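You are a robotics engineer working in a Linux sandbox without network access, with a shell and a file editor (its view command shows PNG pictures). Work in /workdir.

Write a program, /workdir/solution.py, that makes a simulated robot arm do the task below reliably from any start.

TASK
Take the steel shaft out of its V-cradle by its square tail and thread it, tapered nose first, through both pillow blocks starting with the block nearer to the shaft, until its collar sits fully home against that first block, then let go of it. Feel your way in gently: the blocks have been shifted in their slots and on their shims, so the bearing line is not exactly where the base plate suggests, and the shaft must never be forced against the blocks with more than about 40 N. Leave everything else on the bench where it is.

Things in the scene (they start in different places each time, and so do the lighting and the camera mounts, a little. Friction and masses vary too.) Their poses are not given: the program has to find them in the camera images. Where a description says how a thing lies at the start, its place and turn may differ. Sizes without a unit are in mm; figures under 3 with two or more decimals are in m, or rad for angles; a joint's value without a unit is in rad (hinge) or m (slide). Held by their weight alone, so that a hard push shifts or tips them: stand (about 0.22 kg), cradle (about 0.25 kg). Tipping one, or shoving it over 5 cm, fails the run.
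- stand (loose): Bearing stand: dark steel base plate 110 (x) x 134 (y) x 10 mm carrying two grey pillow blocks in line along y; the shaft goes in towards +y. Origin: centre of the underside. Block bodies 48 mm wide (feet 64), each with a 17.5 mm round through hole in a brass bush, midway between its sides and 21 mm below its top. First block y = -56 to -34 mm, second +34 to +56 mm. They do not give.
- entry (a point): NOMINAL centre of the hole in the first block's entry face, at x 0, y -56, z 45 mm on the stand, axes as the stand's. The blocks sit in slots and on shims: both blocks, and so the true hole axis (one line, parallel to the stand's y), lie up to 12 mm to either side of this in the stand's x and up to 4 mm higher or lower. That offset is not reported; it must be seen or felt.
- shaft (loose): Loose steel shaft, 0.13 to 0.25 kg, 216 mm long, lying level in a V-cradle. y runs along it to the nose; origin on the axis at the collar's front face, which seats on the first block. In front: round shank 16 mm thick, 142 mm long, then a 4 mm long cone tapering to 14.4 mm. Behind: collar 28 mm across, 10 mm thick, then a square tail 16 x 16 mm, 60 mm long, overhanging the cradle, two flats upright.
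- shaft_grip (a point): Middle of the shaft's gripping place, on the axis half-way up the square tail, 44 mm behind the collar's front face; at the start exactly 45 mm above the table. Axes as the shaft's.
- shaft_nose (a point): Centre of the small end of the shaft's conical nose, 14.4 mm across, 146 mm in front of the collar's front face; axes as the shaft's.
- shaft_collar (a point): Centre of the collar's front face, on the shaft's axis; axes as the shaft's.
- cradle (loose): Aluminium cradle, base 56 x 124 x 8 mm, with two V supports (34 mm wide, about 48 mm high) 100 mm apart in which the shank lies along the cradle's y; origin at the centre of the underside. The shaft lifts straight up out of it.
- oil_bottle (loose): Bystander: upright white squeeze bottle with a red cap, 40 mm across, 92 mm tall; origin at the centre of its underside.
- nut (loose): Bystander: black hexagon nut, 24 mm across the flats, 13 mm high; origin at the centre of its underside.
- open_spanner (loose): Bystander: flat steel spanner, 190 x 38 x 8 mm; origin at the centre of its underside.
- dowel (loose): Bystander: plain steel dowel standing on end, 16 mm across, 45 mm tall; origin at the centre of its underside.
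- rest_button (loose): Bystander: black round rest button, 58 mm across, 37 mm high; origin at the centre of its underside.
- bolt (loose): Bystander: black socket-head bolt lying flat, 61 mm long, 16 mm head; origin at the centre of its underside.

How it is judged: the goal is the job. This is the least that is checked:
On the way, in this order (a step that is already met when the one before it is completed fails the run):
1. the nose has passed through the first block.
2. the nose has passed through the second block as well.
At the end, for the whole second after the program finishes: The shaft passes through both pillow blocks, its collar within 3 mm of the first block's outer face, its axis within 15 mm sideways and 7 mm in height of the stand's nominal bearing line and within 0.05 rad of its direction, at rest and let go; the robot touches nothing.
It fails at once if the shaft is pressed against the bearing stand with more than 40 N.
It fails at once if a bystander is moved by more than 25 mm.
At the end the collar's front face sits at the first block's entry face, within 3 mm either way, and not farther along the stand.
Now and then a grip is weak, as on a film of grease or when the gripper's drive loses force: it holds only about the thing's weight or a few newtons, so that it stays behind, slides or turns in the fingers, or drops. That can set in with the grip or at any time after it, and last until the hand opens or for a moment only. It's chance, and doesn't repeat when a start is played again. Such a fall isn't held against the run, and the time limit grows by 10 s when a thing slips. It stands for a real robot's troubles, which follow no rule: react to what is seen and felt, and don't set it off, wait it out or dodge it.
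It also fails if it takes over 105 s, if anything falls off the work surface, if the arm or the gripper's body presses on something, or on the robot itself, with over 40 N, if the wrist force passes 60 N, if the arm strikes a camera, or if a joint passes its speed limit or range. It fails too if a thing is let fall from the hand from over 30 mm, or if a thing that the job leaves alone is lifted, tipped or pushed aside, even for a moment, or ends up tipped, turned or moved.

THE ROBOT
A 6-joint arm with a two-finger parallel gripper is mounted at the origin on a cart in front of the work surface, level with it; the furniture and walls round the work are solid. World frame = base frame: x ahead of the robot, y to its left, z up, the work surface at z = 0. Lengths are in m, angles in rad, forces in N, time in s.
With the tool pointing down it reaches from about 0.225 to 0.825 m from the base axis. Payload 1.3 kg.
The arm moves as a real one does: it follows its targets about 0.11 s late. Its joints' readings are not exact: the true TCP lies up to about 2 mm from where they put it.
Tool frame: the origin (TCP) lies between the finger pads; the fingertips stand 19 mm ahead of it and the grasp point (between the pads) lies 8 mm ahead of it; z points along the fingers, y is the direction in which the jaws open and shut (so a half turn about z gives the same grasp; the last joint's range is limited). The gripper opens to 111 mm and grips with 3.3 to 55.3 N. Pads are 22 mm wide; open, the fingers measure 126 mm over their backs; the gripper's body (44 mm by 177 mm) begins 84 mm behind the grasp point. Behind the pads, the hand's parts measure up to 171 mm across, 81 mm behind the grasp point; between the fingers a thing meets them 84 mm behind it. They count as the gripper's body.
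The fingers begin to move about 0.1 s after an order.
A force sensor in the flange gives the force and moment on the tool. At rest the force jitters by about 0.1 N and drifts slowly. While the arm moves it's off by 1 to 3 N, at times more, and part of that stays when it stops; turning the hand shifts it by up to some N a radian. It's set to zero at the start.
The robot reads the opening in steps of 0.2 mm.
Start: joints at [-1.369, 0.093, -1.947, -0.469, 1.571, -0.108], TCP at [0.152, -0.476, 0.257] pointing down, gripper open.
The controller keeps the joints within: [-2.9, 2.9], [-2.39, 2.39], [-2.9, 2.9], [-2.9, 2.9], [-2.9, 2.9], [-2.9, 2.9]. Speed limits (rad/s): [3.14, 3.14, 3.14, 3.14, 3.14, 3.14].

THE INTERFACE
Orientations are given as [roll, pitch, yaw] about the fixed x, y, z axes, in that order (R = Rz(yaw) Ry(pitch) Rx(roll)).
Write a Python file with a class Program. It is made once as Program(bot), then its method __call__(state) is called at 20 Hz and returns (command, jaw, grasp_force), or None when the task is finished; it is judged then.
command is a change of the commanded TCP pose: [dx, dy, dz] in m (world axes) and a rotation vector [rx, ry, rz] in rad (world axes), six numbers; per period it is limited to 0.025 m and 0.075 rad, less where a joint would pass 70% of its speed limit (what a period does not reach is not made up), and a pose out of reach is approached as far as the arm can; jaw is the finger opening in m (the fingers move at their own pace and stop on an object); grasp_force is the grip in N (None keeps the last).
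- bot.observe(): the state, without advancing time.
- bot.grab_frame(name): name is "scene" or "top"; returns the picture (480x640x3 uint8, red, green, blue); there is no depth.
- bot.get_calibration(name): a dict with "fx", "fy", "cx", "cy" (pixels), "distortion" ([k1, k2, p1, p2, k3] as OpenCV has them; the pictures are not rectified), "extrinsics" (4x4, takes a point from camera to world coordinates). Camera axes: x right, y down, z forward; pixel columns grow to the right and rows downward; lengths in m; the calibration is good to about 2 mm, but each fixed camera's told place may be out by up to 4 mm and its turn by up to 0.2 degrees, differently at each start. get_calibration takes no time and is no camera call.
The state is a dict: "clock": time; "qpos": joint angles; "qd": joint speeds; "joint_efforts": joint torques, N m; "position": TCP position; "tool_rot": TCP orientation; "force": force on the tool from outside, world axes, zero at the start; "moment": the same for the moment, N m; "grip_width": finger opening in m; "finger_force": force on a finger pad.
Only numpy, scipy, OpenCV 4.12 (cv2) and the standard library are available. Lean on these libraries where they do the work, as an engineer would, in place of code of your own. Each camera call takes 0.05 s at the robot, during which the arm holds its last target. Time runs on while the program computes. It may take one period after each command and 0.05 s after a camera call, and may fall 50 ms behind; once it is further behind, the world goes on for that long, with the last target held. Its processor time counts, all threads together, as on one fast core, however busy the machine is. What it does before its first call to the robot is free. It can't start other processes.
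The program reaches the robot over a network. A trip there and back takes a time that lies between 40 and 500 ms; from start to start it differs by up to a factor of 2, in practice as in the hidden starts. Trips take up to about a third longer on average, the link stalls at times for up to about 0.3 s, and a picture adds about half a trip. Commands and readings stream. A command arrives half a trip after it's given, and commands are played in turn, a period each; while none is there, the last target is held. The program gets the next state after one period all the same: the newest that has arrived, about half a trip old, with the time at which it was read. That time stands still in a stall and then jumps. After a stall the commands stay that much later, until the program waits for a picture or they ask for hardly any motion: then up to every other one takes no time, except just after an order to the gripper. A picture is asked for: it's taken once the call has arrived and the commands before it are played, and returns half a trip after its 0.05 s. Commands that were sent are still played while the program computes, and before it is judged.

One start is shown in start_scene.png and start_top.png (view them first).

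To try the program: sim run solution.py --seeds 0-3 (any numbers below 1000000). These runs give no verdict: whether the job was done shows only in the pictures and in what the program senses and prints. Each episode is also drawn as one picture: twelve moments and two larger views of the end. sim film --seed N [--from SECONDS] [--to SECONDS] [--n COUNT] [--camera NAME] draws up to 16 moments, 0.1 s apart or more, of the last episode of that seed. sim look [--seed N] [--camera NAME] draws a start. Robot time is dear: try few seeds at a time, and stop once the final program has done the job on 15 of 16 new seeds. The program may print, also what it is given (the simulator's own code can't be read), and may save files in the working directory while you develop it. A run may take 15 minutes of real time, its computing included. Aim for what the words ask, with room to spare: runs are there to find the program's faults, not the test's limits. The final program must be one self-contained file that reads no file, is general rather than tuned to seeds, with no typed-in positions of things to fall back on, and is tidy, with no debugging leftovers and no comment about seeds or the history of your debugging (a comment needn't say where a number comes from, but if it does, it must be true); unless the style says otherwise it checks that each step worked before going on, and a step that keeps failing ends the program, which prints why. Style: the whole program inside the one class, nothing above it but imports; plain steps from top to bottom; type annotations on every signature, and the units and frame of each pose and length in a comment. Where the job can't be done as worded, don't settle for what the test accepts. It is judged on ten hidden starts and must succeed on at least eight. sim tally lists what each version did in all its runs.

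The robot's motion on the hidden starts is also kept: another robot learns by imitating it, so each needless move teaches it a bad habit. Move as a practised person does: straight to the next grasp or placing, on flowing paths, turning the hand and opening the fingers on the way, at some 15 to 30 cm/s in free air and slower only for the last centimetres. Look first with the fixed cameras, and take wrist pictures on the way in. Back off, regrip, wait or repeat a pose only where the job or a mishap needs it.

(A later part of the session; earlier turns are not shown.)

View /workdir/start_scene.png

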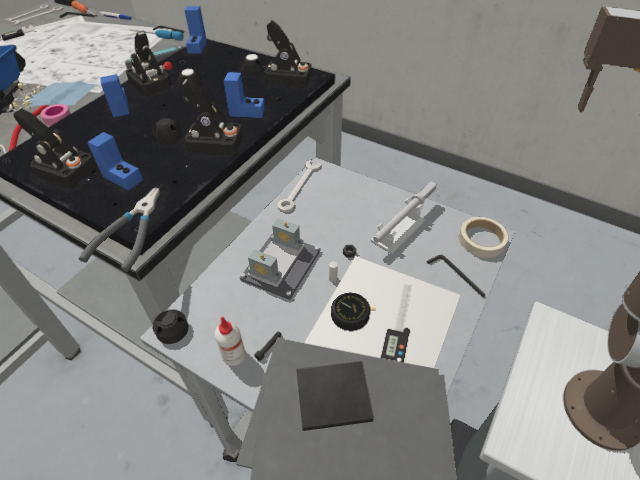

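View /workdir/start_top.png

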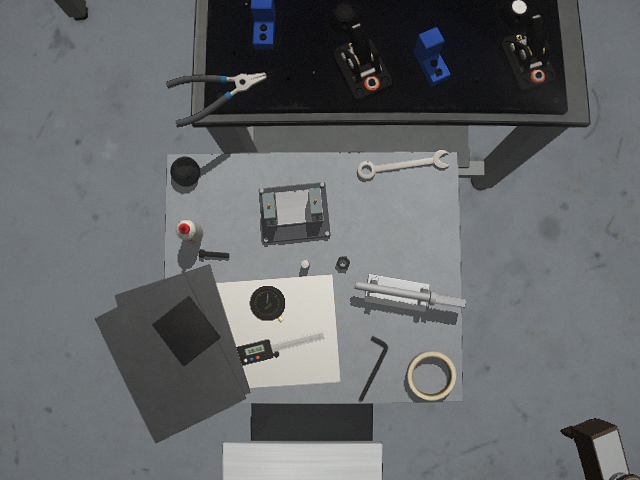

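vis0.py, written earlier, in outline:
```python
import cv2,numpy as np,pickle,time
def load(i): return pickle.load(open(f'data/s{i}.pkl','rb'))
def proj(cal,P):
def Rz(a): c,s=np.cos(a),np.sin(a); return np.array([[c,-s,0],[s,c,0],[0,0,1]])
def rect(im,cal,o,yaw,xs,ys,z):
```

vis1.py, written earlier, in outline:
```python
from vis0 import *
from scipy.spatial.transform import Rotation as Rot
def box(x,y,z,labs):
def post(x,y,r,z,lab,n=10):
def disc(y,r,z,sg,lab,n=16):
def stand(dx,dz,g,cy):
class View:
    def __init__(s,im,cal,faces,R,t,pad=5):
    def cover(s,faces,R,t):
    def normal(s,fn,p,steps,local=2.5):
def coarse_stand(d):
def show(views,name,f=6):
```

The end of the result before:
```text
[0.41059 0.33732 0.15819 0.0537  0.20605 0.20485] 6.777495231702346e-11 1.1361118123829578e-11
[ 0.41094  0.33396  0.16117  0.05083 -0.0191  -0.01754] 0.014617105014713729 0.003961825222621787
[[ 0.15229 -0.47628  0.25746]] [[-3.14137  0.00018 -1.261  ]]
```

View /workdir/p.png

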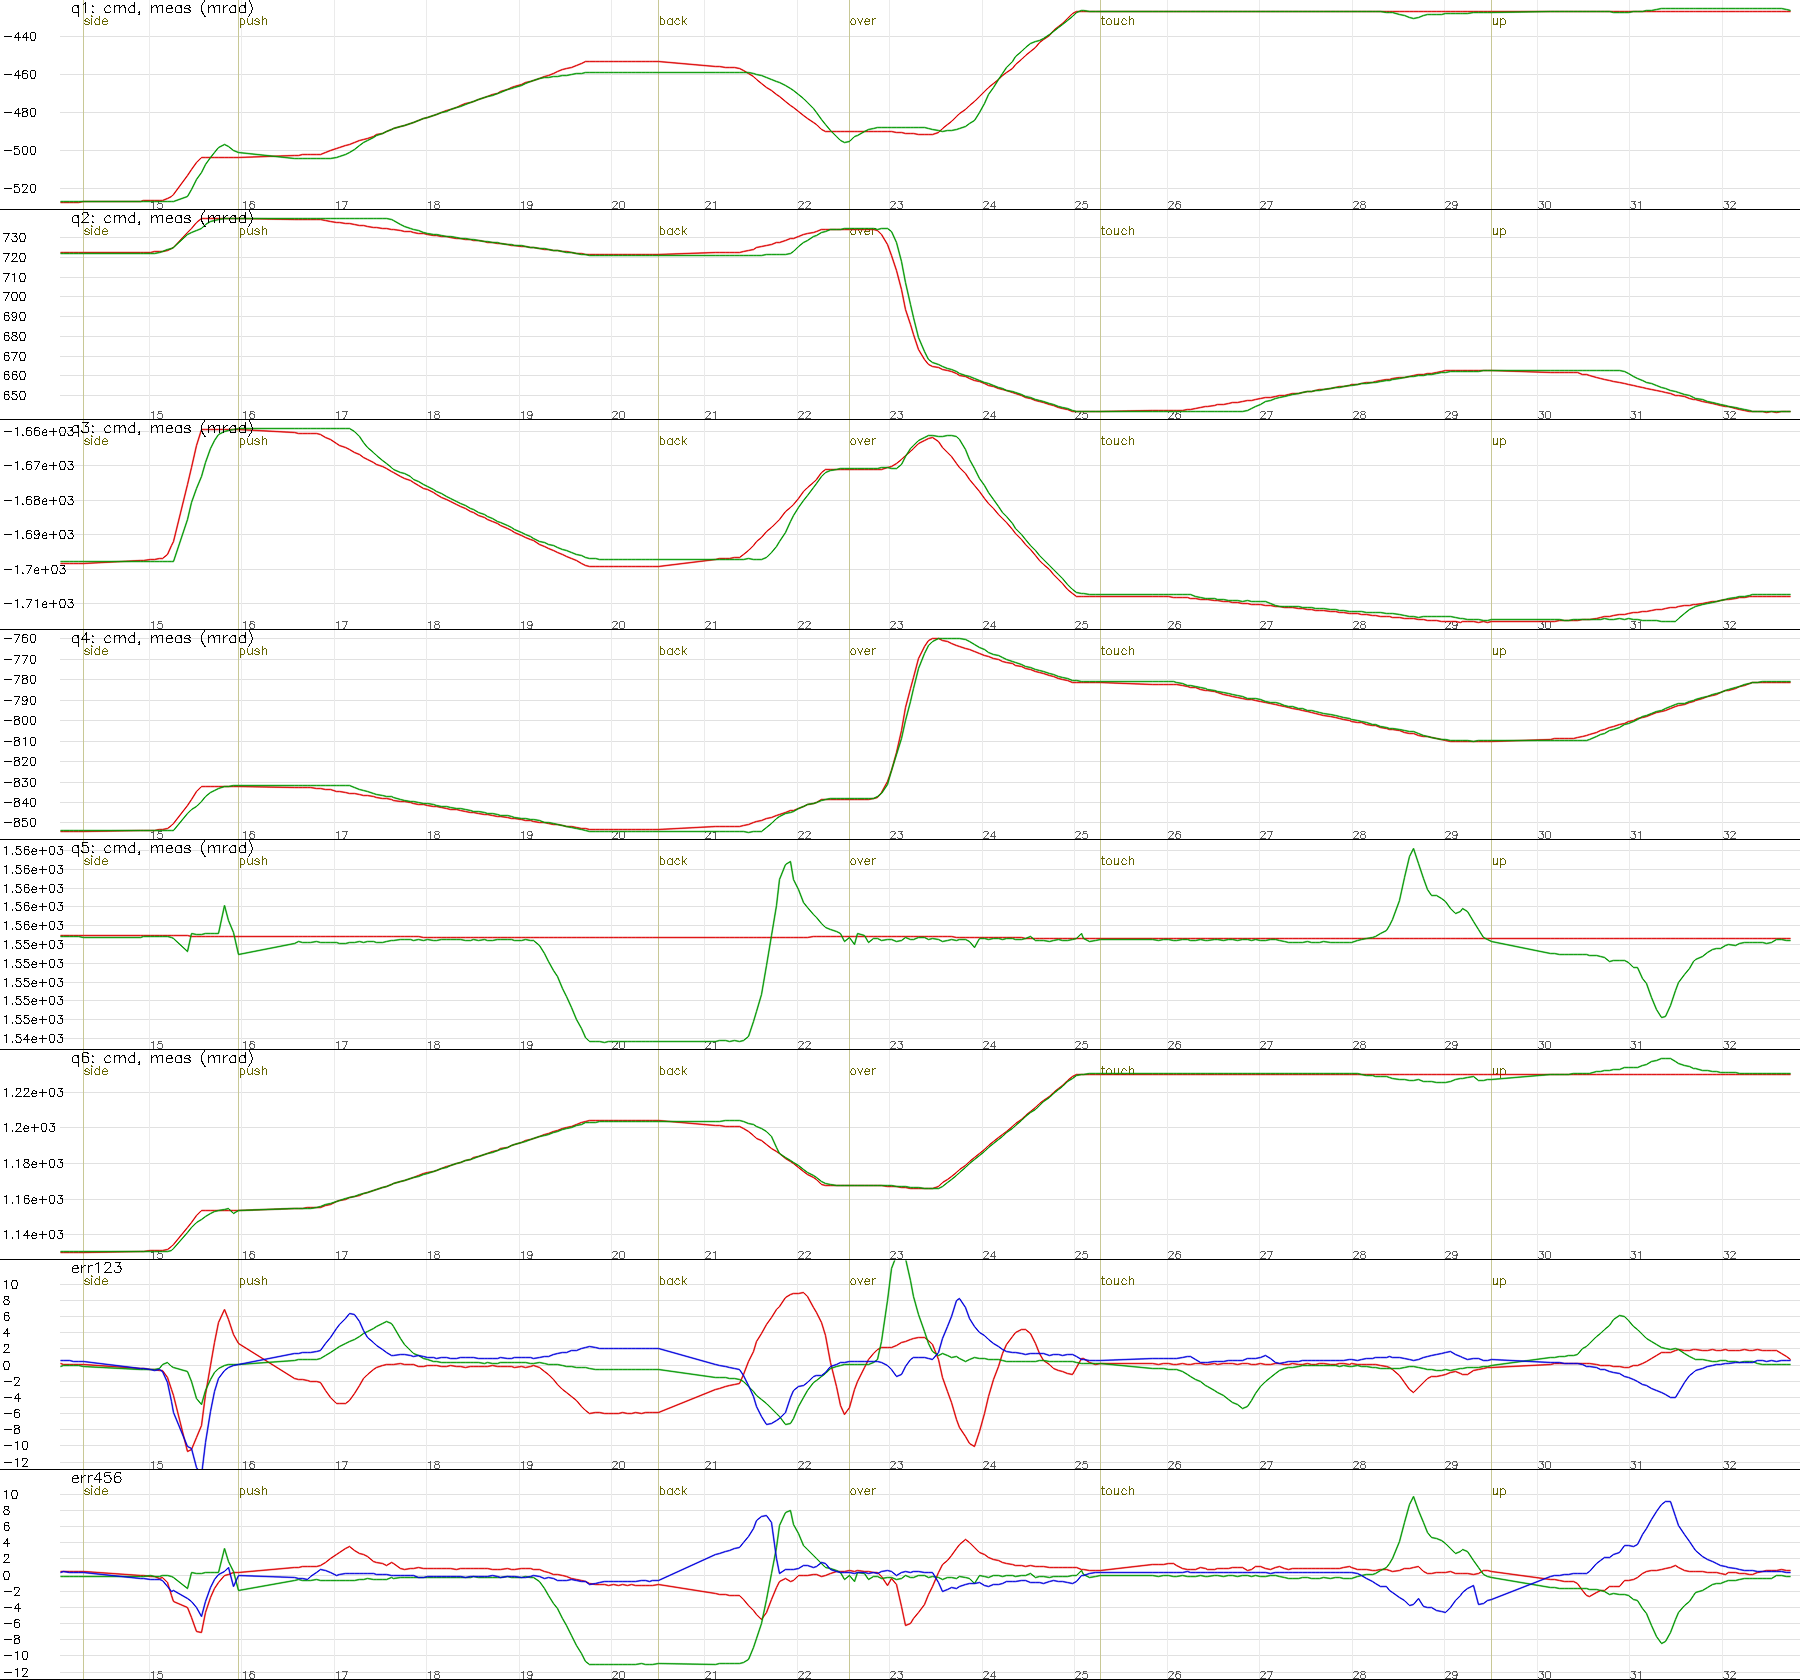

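```bash
cd /workdir; cat > vis3.py <<'E'
from vis0 import *
from vis1 import box,post,disc,coarse_stand
from scipy.spatial.transform import Rotation as Rot
np.set_printoptions(precision=2,suppress=True,linewidth=220)
G0=dict(sx=49,sy=61,sr=4.3,sh=12,shx=34,shy=58,shz=20,ftz=28,rr=13,rp=.3,nr=3,nh=73,bx=28,br=3.5,bh=31,top=66)
def stand_mesh(g,eye):
    F=box((-55,55),(-67,67),(0,10),'plate')
    for x in(-1,1):
        for y in(-1,1): F+=post(x*g['sx'],y*g['sy'],g['sr'],(10,g['sh']),'screw')
    n=sum(len(v) for l,v in F)
    F+=box((-g['shx'],g['shx']),(-g['shy'],g['shy']),(10,g['shz']),'shim')
    for y in ((-45,45) if eye[1]>0 else (45,-45)):
        F+=box((-32,32),(y-11,y+11),(g['shz'],g['ftz']),'blk')
        s=1 if eye[0]>0 else -1
        F+=post(-s*g['bx'],y,g['br'],(g['ftz'],g['bh']),'bolt')
        F+=box((-24,24),(y-11,y+11),(g['ftz'],g['top']),'blk')
        F+=post(s*g['bx'],y,g['br'],(g['ftz'],g['bh']),'bolt')
        for sg in(-1,1):
            F+=disc(y+sg*(11+g['rp']),g['rr'],45,sg,'ring%d'%sg)+disc(y+sg*(11+g['rp']),8.75,45,sg,'hole%d'%sg)
        F+=post(0,y,g['nr'],(g['top'],g['nh']),'nip')
    return F,n
NS=16
def tube(y0,y1,r0,r1,lab,ph):
    a=ph+np.arange(NS)*2*np.pi/NS; k=1+(np.pi/NS)**2/6
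    lo=np.c_[k*r0*np.cos(a),np.full(NS,y0),-k*r0*np.sin(a)]; hi=np.c_[k*r1*np.cos(a),np.full(NS,y1),-k*r1*np.sin(a)]
    return [('%s%02d'%(lab,i),np.array([lo[i-1],lo[i],hi[i],hi[i-1]])) for i in range(NS)]+[('front',hi),('back',lo[::-1])]
def shaft_mesh(eye,tail=True):
    ph=0
    parts=[box((-8,8),(-70,-10),(-8,8),'tail'),tube(-10,0,14,14,'s',ph),tube(0,142,8,8,'s',ph),tube(142,146,8,7.2,'s',ph)]
    if not tail: parts=parts[1:]
    mid=np.array([-40,-5,71,144])[-len(parts):]
    d=np.abs(mid-np.clip(eye[1],-100,200))
    if eye[1]>0: order=list(range(len(parts)))
    else: order=list(range(len(parts)))[::-1]
    return sum((parts[i] for i in order),[])
def cradle_mesh(y0):
    F=box((-28,28),(y0-62,y0+62),(-45,-37),'cr')
    return F
def pose(p): return Rot.from_euler('xz',[p[4],p[3]]).as_matrix(),p[:3]
def camproj(cal,e,P):
    E=cal['extrinsics']; q=(P-1000*E[:3,3]-e[:3])@E[:3,:3]; q=q+np.cross(e[3:],q)
    x=q[...,:2]/q[...,2:]; r=(x*x).sum(-1,keepdims=True)
    return x*(1+cal['distortion'][0]*r)*[cal['fx'],cal['fy']]+[cal['cx'],cal['cy']]
CH=np.array([[1/3,1/3,1/3],[.8,0,-.8]],np.float32)
def band(a,s):
    return cv2.GaussianBlur(a,(0,0),s[0])-cv2.GaussianBlur(a,(0,0),s[1])
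def match(img,uv,modes,faces,names,sig=(.7,2.),rob=4,smooth=0.,dbg=None):
    """uv (N,2); modes (K,N,2) rms 1 px; faces list of (label, idx)"""
    o=np.maximum(np.floor(uv.min(0)).astype(int)-5,0); w,h=np.minimum(np.ceil(uv.max(0)).astype(int)+6,[640,480])-o
    L=len(names)
    def raster(uv):
        q=np.round(((uv-o+.5)*12-.5)*4).astype(np.int32); im=np.zeros((h*12,w*12),np.uint8)
        for l,i in faces: cv2.fillConvexPoly(im,q[i],l,8,2)
        return im[1::3,1::3]
    pix=(np.arange(h*4)//4)[:,None]*w+np.arange(w*4)//4
    C=np.bincount((pix*L+raster(uv)).ravel(),minlength=h*w*L).astype(np.float32).reshape(h,w,L)/16
    m=cv2.dilate((C[...,0]<.5).astype(np.uint8),np.ones((5,5))).ravel()>0
    s2=(np.hypot(sig[0],.25),sig[1])
    A=band(C,s2).reshape(-1,L)[m].astype(float)
    Ib=band(img[o[1]:o[1]+h,o[0]:o[0]+w].astype(np.float32)@CH.T,sig); I=Ib.reshape(-1,2)[m]
    reg=1e-4*np.eye(L)
    if smooth:
        k=[i for i,n in enumerate(names) if n[0]=='s' and n[1:].isdigit()]; ang={int(names[i][1:]):i for i in k}
        for a,i in ang.items():
            if (a+1)%NS in ang and (a-1)%NS in ang:
                v=np.zeros(L); v[i]=2; v[ang[(a+1)%NS]]=-1; v[ang[(a-1)%NS]]=-1; reg+=smooth*np.outer(v,v)
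    wt=np.ones(len(A))
    for _ in range(3):
        Aw=A*wt[:,None]; N=Aw.T@A+reg; col=np.linalg.solve(N,Aw.T@I); r=I-A@col
        e=np.zeros(h*w,np.float32); e[m]=(r*r).sum(1); e=cv2.GaussianBlur(e.reshape(h,w),(0,0),1.5).ravel()[m]
        wt=1/(1+e/rob**2)
    Aw=A*wt[:,None]; N=Aw.T@A+reg
    J=np.zeros((h*w,len(modes),2),np.float32)
    for k,md in enumerate(modes):
        a,b=raster(uv+.3*md),raster(uv-.3*md); ch=a!=b; dc=col[a[ch]]-col[b[ch]]
        for c in(0,1): J[:,k,c]=np.bincount(pix[ch],dc[:,c],h*w)/(16*.6)
    J=band(J.reshape(h,w,-1),s2).reshape(h*w,-1)[m]
    J=(J-A@np.linalg.solve(N,Aw.T@J)).reshape(-1,len(modes),2)
    J=J.transpose(1,0,2); Jw=(J*wt[:,None]).reshape(len(modes),-1)
    if dbg is not None:
        R=np.zeros((h*w,2)); R[m]=r; W=np.zeros(h*w); W[m]=wt
        dbg.append(np.hstack([img[o[1]:o[1]+h,o[0]:o[0]+w,1],128+4*Ib[...,0],128+4*(band(C,s2)@col)[...,0],128+4*R.reshape(h,w,2)[...,0],255*W.reshape(h,w)]))
    return Jw@J.reshape(len(modes),-1).T,Jw@r.ravel(),1-(r*r).sum()/(I*I).sum()
def prep(F,eye):
    V=np.vstack([v for l,v in F]); st=np.cumsum([0]+[len(v) for l,v in F])
    a,b,c=V[st[:-1]],V[st[:-1]+1],V[st[:-1]+2]
    vis=np.flatnonzero((np.cross(b-a,c-b)*(eye-a)).sum(1)>0)
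    names=['bg']+sorted({F[i][0] for i in vis})
    return V,[(names.index(F[i][0]),slice(st[i],st[i+1])) for i in vis],names
def show(dbg,name,f=4):
    W=max(r.shape[1] for r in dbg)
    cv2.imwrite(name,cv2.resize(np.vstack([np.pad(r,((0,0),(0,W-r.shape[1]))) for r in dbg]).clip(0,255).astype(np.uint8),None,fx=f,fy=f,interpolation=0))
def stand_view(img,cal,p,g,keys=(),**kw):
    eye=Rz(p[2]).T@(cal['extrinsics'][:3,3]*1000-[p[0],p[1],0])
    F,n=stand_mesh(g,eye); V,faces,names=prep(F,eye)
    def f(p,V):
        V=V.copy(); V[n:,0]+=p[3]; V[n:,2]+=p[4]*(V[n:,2]>10)
        return camproj(cal,np.zeros(6),V@Rz(p[2]).T+[p[0],p[1],0])
    uv=f(p,V); D=[(f(p+1e-3*e,V)-uv)/1e-3 for e in np.eye(5)]
    for k in keys: D.append((f(p,np.vstack([v for l,v in stand_mesh({**g,k:g[k]+.01},eye)[0]]))-uv)/.01)
    D=np.array(D); sc=np.linalg.norm(D,axis=2).max(1)
    H,b,q=match(img,uv,D/sc[:,None,None],faces,names,**kw)
    return H*np.outer(sc,sc)/100,b*sc/100,q
if __name__=='__main__':
    out=pickle.load(open('data/stand0.pk','rb')); D=[load(i) for i in range(16)]
    P={(i,n):out[i][k].copy() for i in range(16) for k,n in enumerate(('top','scene'))}
    for i in(5,8): P[i,'scene'][3]=P[i,'top'][3]
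    g=dict(G0); keys=[k for k in g if k!='top']
    for it in range(12):
        HH=np.eye(len(keys))*.1;bb=0;dbg=[];S={};t=time.time()
        for (i,n),p in P.items():
            if n=='top': p[4]=P[i,'scene'][4]
            H,b,q=stand_view(D[i][n][0],D[i]['cal_'+n],p,g,keys if it>2 else (),sig=(1.2,5) if it<2 else (.7,2),rob=8 if it<2 else 4,dbg=dbg if i in(0,9) else None)
            if n=='top': H[4,4]+=1e6
            S[i,n]=H,b,q
            if it>2:
                K=np.linalg.solve(H[:5,:5],H[:5,5:]); HH+=H[5:,5:]-H[5:,:5]@K; bb=bb+b[5:]-K.T@b[:5]
        dg=np.linalg.solve(HH,bb) if it>2 else np.zeros(0)
        for k,v in zip(keys,dg): g[k]+=v
        for k,(H,b,q) in S.items(): P[k]+=np.linalg.solve(H[:5,:5],b[:5]-H[:5,5:]@dg)
        print(it,time.time()-t,np.mean([s[2] for s in S.values()]),{k:round(float(v),2) for k,v in g.items()})
    u=[1,1,1000,1,1]
    for i in range(16): print(i,P[i,'top']*u,(P[i,'scene']-P[i,'top'])*u,np.array([S[i,'top'][2],S[i,'scene'][2]]))
    print(np.sqrt(np.diag(np.linalg.inv(H[:5,:5])))*u)
    pickle.dump((P,g),open('data/stand1.pk','wb')); show(dbg,'m.png')
E
OMP_NUM_THREADS=1 python3 vis3.py
```

View /workdir/m.png

```text
0 0.768449068069458 0.8467704286553722 {'sx': 49.0, 'sy': 61.0, 'sr': 4.3, 'sh': 12.0, 'shx': 34.0, 'shy': 58.0, 'shz': 20.0, 'ftz': 28.0, 'rr': 13.0, 'rp': 0.3, 'nr': 3.0, 'nh': 73.0, 'bx': 28.0, 'br': 3.5, 'bh': 31.0, 'top': 66.0}
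1 0.6881294250488281 0.8700026295792038 {'sx': 49.0, 'sy': 61.0, 'sr': 4.3, 'sh': 12.0, 'shx': 34.0, 'shy': 58.0, 'shz': 20.0, 'ftz': 28.0, 'rr': 13.0, 'rp': 0.3, 'nr': 3.0, 'nh': 73.0, 'bx': 28.0, 'br': 3.5, 'bh': 31.0, 'top': 66.0}
2 0.5834352970123291 0.7534959692479413 {'sx': 49.0, 'sy': 61.0, 'sr': 4.3, 'sh': 12.0, 'shx': 34.0, 'shy': 58.0, 'shz': 20.0, 'ftz': 28.0, 'rr': 13.0, 'rp': 0.3, 'nr': 3.0, 'nh': 73.0, 'bx': 28.0, 'br': 3.5, 'bh': 31.0, 'top': 66.0}
3 2.177616834640503 0.7595025146316545 {'sx': 49.36, 'sy': 61.04, 'sr': 4.28, 'sh': 13.34, 'shx': 33.51, 'shy': 57.37, 'shz': 18.17, 'ftz': 28.85, 'rr': 13.31, 'rp': 0.0, 'nr': 3.0, 'nh': 72.87, 'bx': 27.98, 'br': 3.84, 'bh': 31.23, 'top': 66.0}
4 2.0947883129119873 0.8046271889054546 {'sx': 49.48, 'sy': 61.04, 'sr': 4.25, 'sh': 13.88, 'shx': 33.14, 'shy': 57.15, 'shz': 17.4, 'ftz': 29.21, 'rr': 13.25, 'rp': -0.05, 'nr': 2.99, 'nh': 72.86, 'bx': 28.1, 'br': 3.91, 'bh': 31.58, 'top': 66.0}
5 2.0564424991607666 0.8182992093635061 {'sx': 49.5, 'sy': 61.05, 'sr': 4.25, 'sh': 14.04, 'shx': 32.94, 'shy': 57.06, 'shz': 17.08, 'ftz': 29.19, 'rr': 13.26, 'rp': -0.06, 'nr': 2.97, 'nh': 72.84, 'bx': 28.26, 'br': 3.98, 'bh': 31.68, 'top': 66.0}
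6 2.070763111114502 0.8223375899452513 {'sx': 49.51, 'sy': 61.05, 'sr': 4.24, 'sh': 14.09, 'shx': 32.85, 'shy': 57.05, 'shz': 16.94, 'ftz': 29.17, 'rr': 13.25, 'rp': -0.07, 'nr': 2.96, 'nh': 72.82, 'bx': 28.38, 'br': 4.02, 'bh': 31.73, 'top': 66.0}
7 2.130249500274658 0.8232298531535527 {'sx': 49.51, 'sy': 61.05, 'sr': 4.23, 'sh': 14.12, 'shx': 32.81, 'shy': 57.04, 'shz': 16.86, 'ftz': 29.16, 'rr': 13.25, 'rp': -0.07, 'nr': 2.96, 'nh': 72.82, 'bx': 28.42, 'br': 4.07, 'bh': 31.66, 'top': 66.0}
8 2.0889620780944824 0.8237437277598357 {'sx': 49.51, 'sy': 61.05, 'sr': 4.24, 'sh': 14.12, 'shx': 32.8, 'shy': 57.04, 'shz': 16.84, 'ftz': 29.16, 'rr': 13.25, 'rp': -0.08, 'nr': 2.96, 'nh': 72.83, 'bx': 28.45, 'br': 4.08, 'bh': 31.67, 'top': 66.0}
9 2.0701990127563477 0.824003885713925 {'sx': 49.51, 'sy': 61.06, 'sr': 4.24, 'sh': 14.12, 'shx': 32.8, 'shy': 57.03, 'shz': 16.83, 'ftz': 29.18, 'rr': 13.25, 'rp': -0.08, 'nr': 2.96, 'nh': 72.84, 'bx': 28.43, 'br': 4.09, 'bh': 31.69, 'top': 66.0}
10 2.013765811920166 0.8238616490076557 {'sx': 49.51, 'sy': 61.05, 'sr': 4.23, 'sh': 14.13, 'shx': 32.79, 'shy': 57.04, 'shz': 16.82, 'ftz': 29.17, 'rr': 13.25, 'rp': -0.08, 'nr': 2.96, 'nh': 72.85, 'bx': 28.44, 'br': 4.08, 'bh': 31.7, 'top': 66.0}
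11 2.033787965774536 0.8241345319882851 {'sx': 49.51, 'sy': 61.06, 'sr': 4.23, 'sh': 14.13, 'shx': 32.8, 'shy': 57.03, 'shz': 16.79, 'ftz': 29.15, 'rr': 13.25, 'rp': -0.08, 'nr': 2.96, 'nh': 72.82, 'bx': 28.44, 'br': 4.09, 'bh': 31.65, 'top': 66.0}
0 [ 651.92   99.18 -195.81    7.47    0.51] [-6.98 -2.14 -4.04  1.34 -0.01] [0.75 0.8 ]
1 [651.48  99.64 180.47  -4.82  -0.52] [ 3.44 -2.53 -2.13 -0.29  0.02] [0.79 0.79]
2 [ 659.66   41.93 -163.56    2.37   -1.2 ] [-6.9   3.66 -2.62  1.17 -0.05] [0.72 0.76]
3 [641.66  87.15  34.67  -9.9   -1.36] [ 1.92  2.89 -2.88  0.3   0.03] [0.91 0.92]
4 [ 642.73   18.82 -171.28    2.37   -1.31] [ 4.25 -1.34  4.31  0.2   0.03] [0.88 0.94]
5 [623.91   3.55 -88.22 -10.96  -0.96] [-0.31  0.67  3.11  5.16  0.01] [0.84 0.69]
6 [639.9   10.05 -48.31  11.49   0.56] [ 2.65  0.61 -2.76  0.43 -0.02] [0.9 0.9]
7 [ 609.44   63.64 -108.16   -5.24    1.53] [-4.78  0.69 -3.67  0.67  0.  ] [0.9 0.8]
8 [653.66  68.07 114.61   8.71  -1.02] [ 0.08 -0.58 -1.55  5.18  0.  ] [0.87 0.77]
9 [633.19  44.93 108.9    4.91   2.15] [-7.98  0.55  0.35  0.83  0.01] [0.85 0.81]
10 [ 617.95   72.47 -141.37    0.22   -2.07] [ 0.02 -0.03 -0.35 -0.21 -0.02] [0.79 0.84]
11 [ 644.7    84.49 -190.24   -8.14    1.76] [ 2.26  0.1  -0.67  1.12  0.07] [0.69 0.67]
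12 [ 605.94  107.19 -130.93   -3.83   -2.86] [-0.85 -3.89  0.09  0.43  0.03] [0.92 0.88]
13 [648.61 116.98 -95.86 -10.4    2.46] [-3.73 -0.95 -3.25  0.82 -0.02] [0.9  0.81]
14 [613.66  -2.84 146.35   2.88   0.21] [ 2.53 -1.78 -1.69  0.25  0.  ] [0.78 0.77]
15 [ 599.96   54.52 -183.67    1.53   -2.78] [-1.94 -3.36 -2.28  0.04 -0.02] [0.88 0.87]
[0.06 0.09 1.01 0.15 0.22]
```

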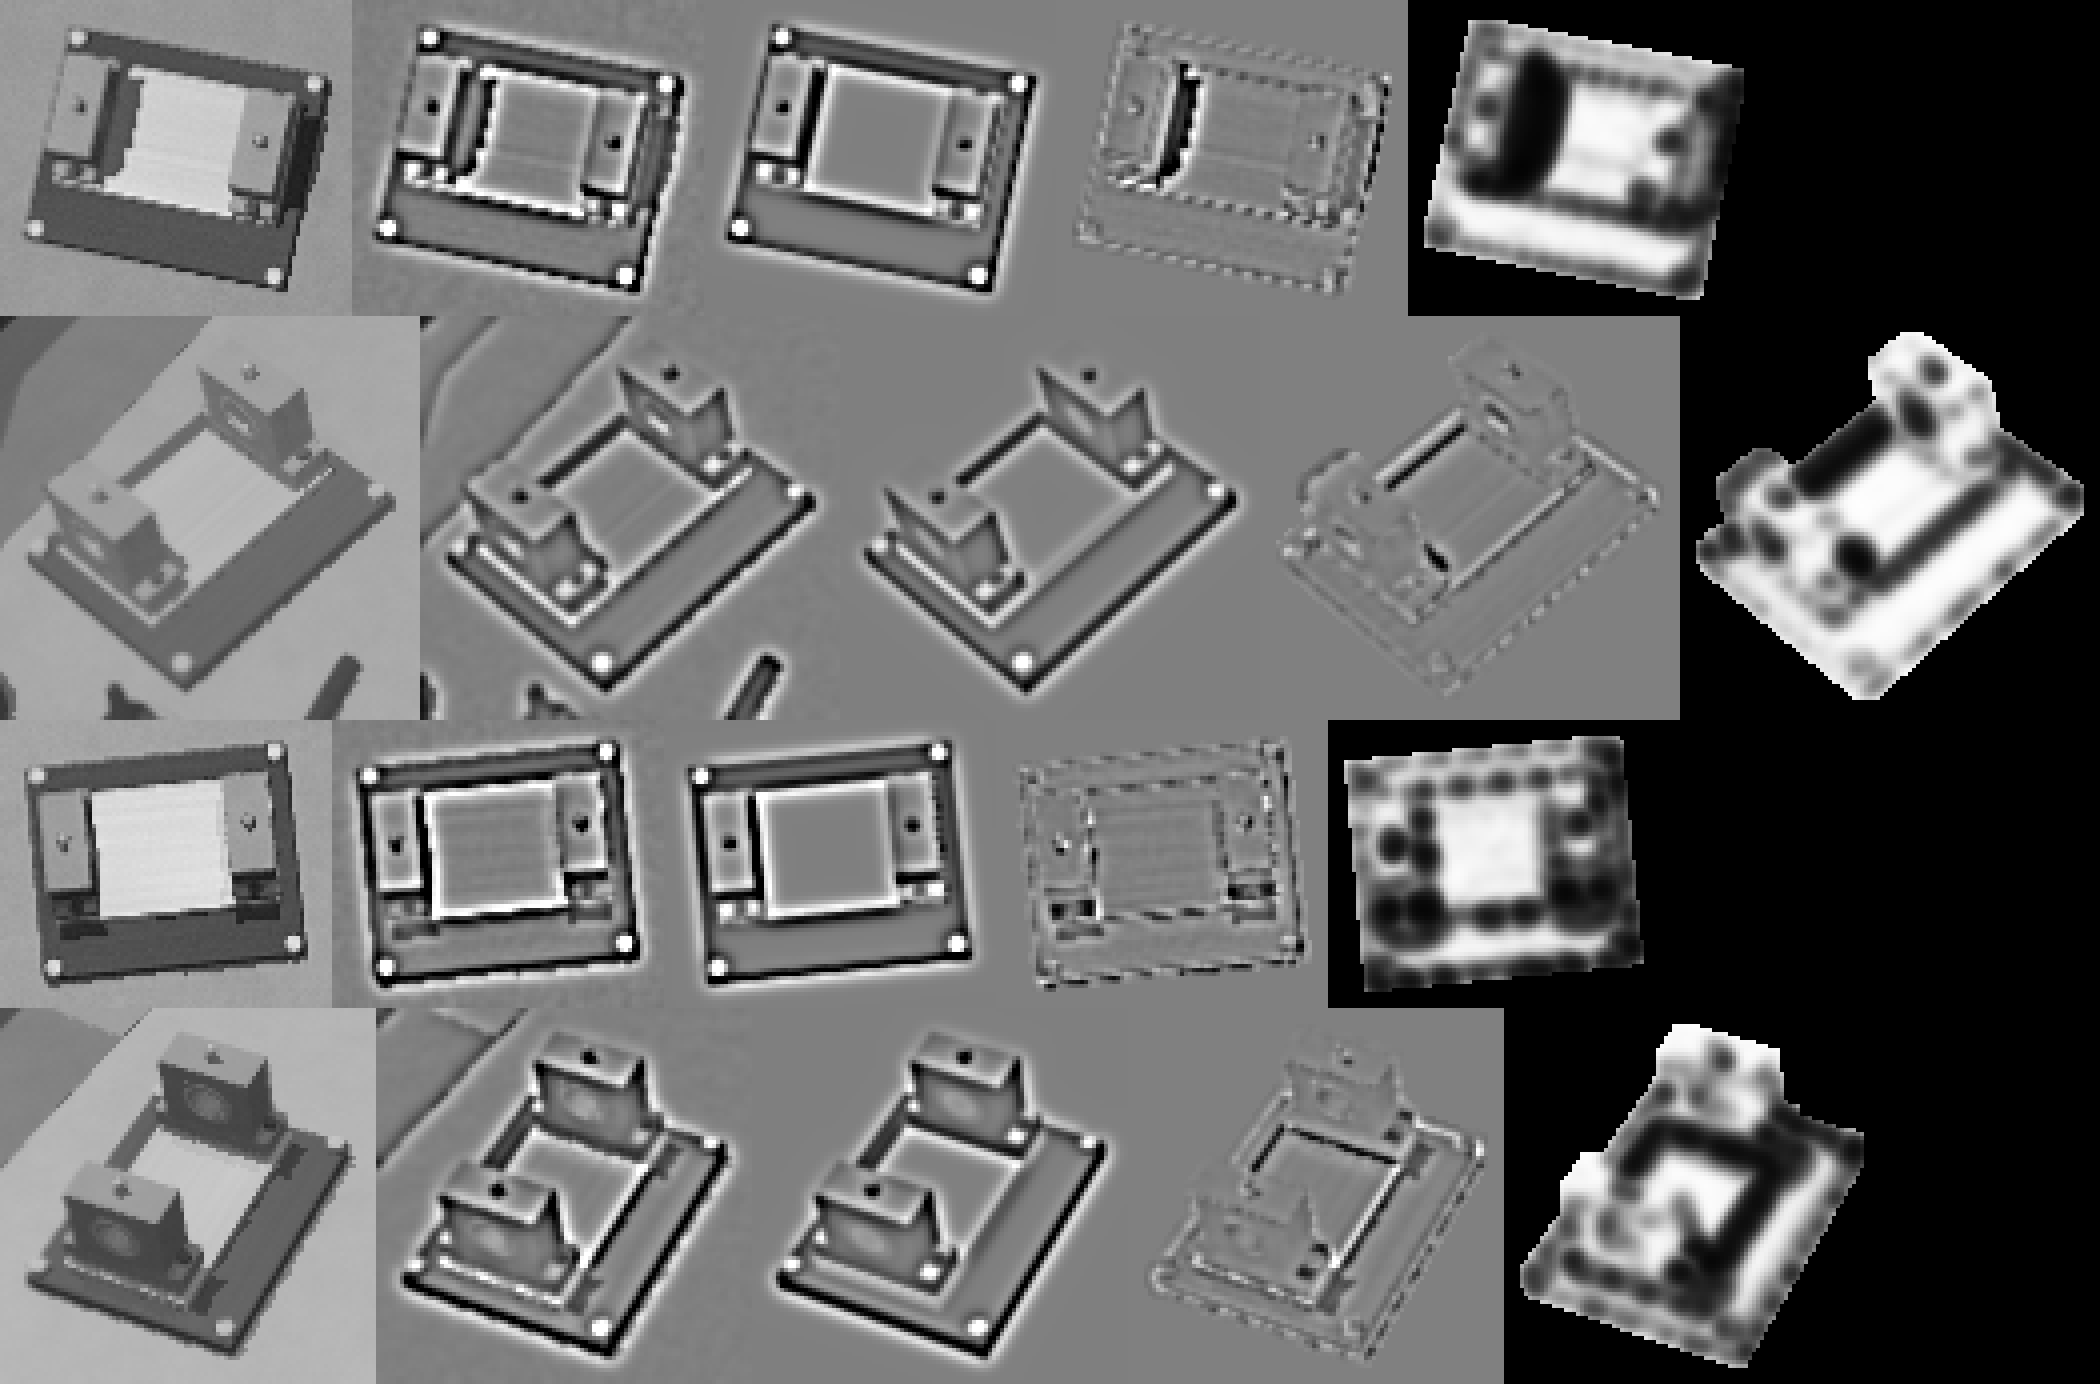

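```bash
cd /workdir; cat > an2.py <<'E'
from vis3 import *
P,g=pickle.load(open('data/stand1.pk','rb'))
T=[]
for i in (12,13,3,6):
    d=load(i); p=P[i,'scene']; cal=d['cal_scene']
    eye=Rz(p[2]).T@(cal['extrinsics'][:3,3]*1000-[p[0],p[1],0])
    F,n=stand_mesh(g,eye); V,faces,names=prep(F,eye); V[n:,0]+=p[3]; V[n:,2]+=p[4]*(V[n:,2]>10)
    uv=camproj(cal,np.zeros(6),V@Rz(p[2]).T+[p[0],p[1],0]); o=(uv.mean(0)-[48,42]).astype(int)
    im=cv2.resize(d['scene'][0][o[1]:o[1]+95,o[0]:o[0]+95,::-1],None,fx=10,fy=10,interpolation=cv2.INTER_CUBIC)
    im=((im.astype(float)-40)*1.4).clip(0,255).astype(np.uint8)
    lab=np.zeros(im.shape[:2],np.uint8)
    for l,s in faces: cv2.fillConvexPoly(lab,np.round((uv[s]-o+.5)*10-.5).astype(np.int32),l)
    e=(lab!=np.roll(lab,1,0))|(lab!=np.roll(lab,1,1)); im[e]=im[e]*.5+(0,0,127)
    T.append(im)
cv2.imwrite('m.png',np.vstack([np.hstack(T[:2]),np.hstack(T[2:])]))
E
python3 an2.py
```

View /workdir/m.png

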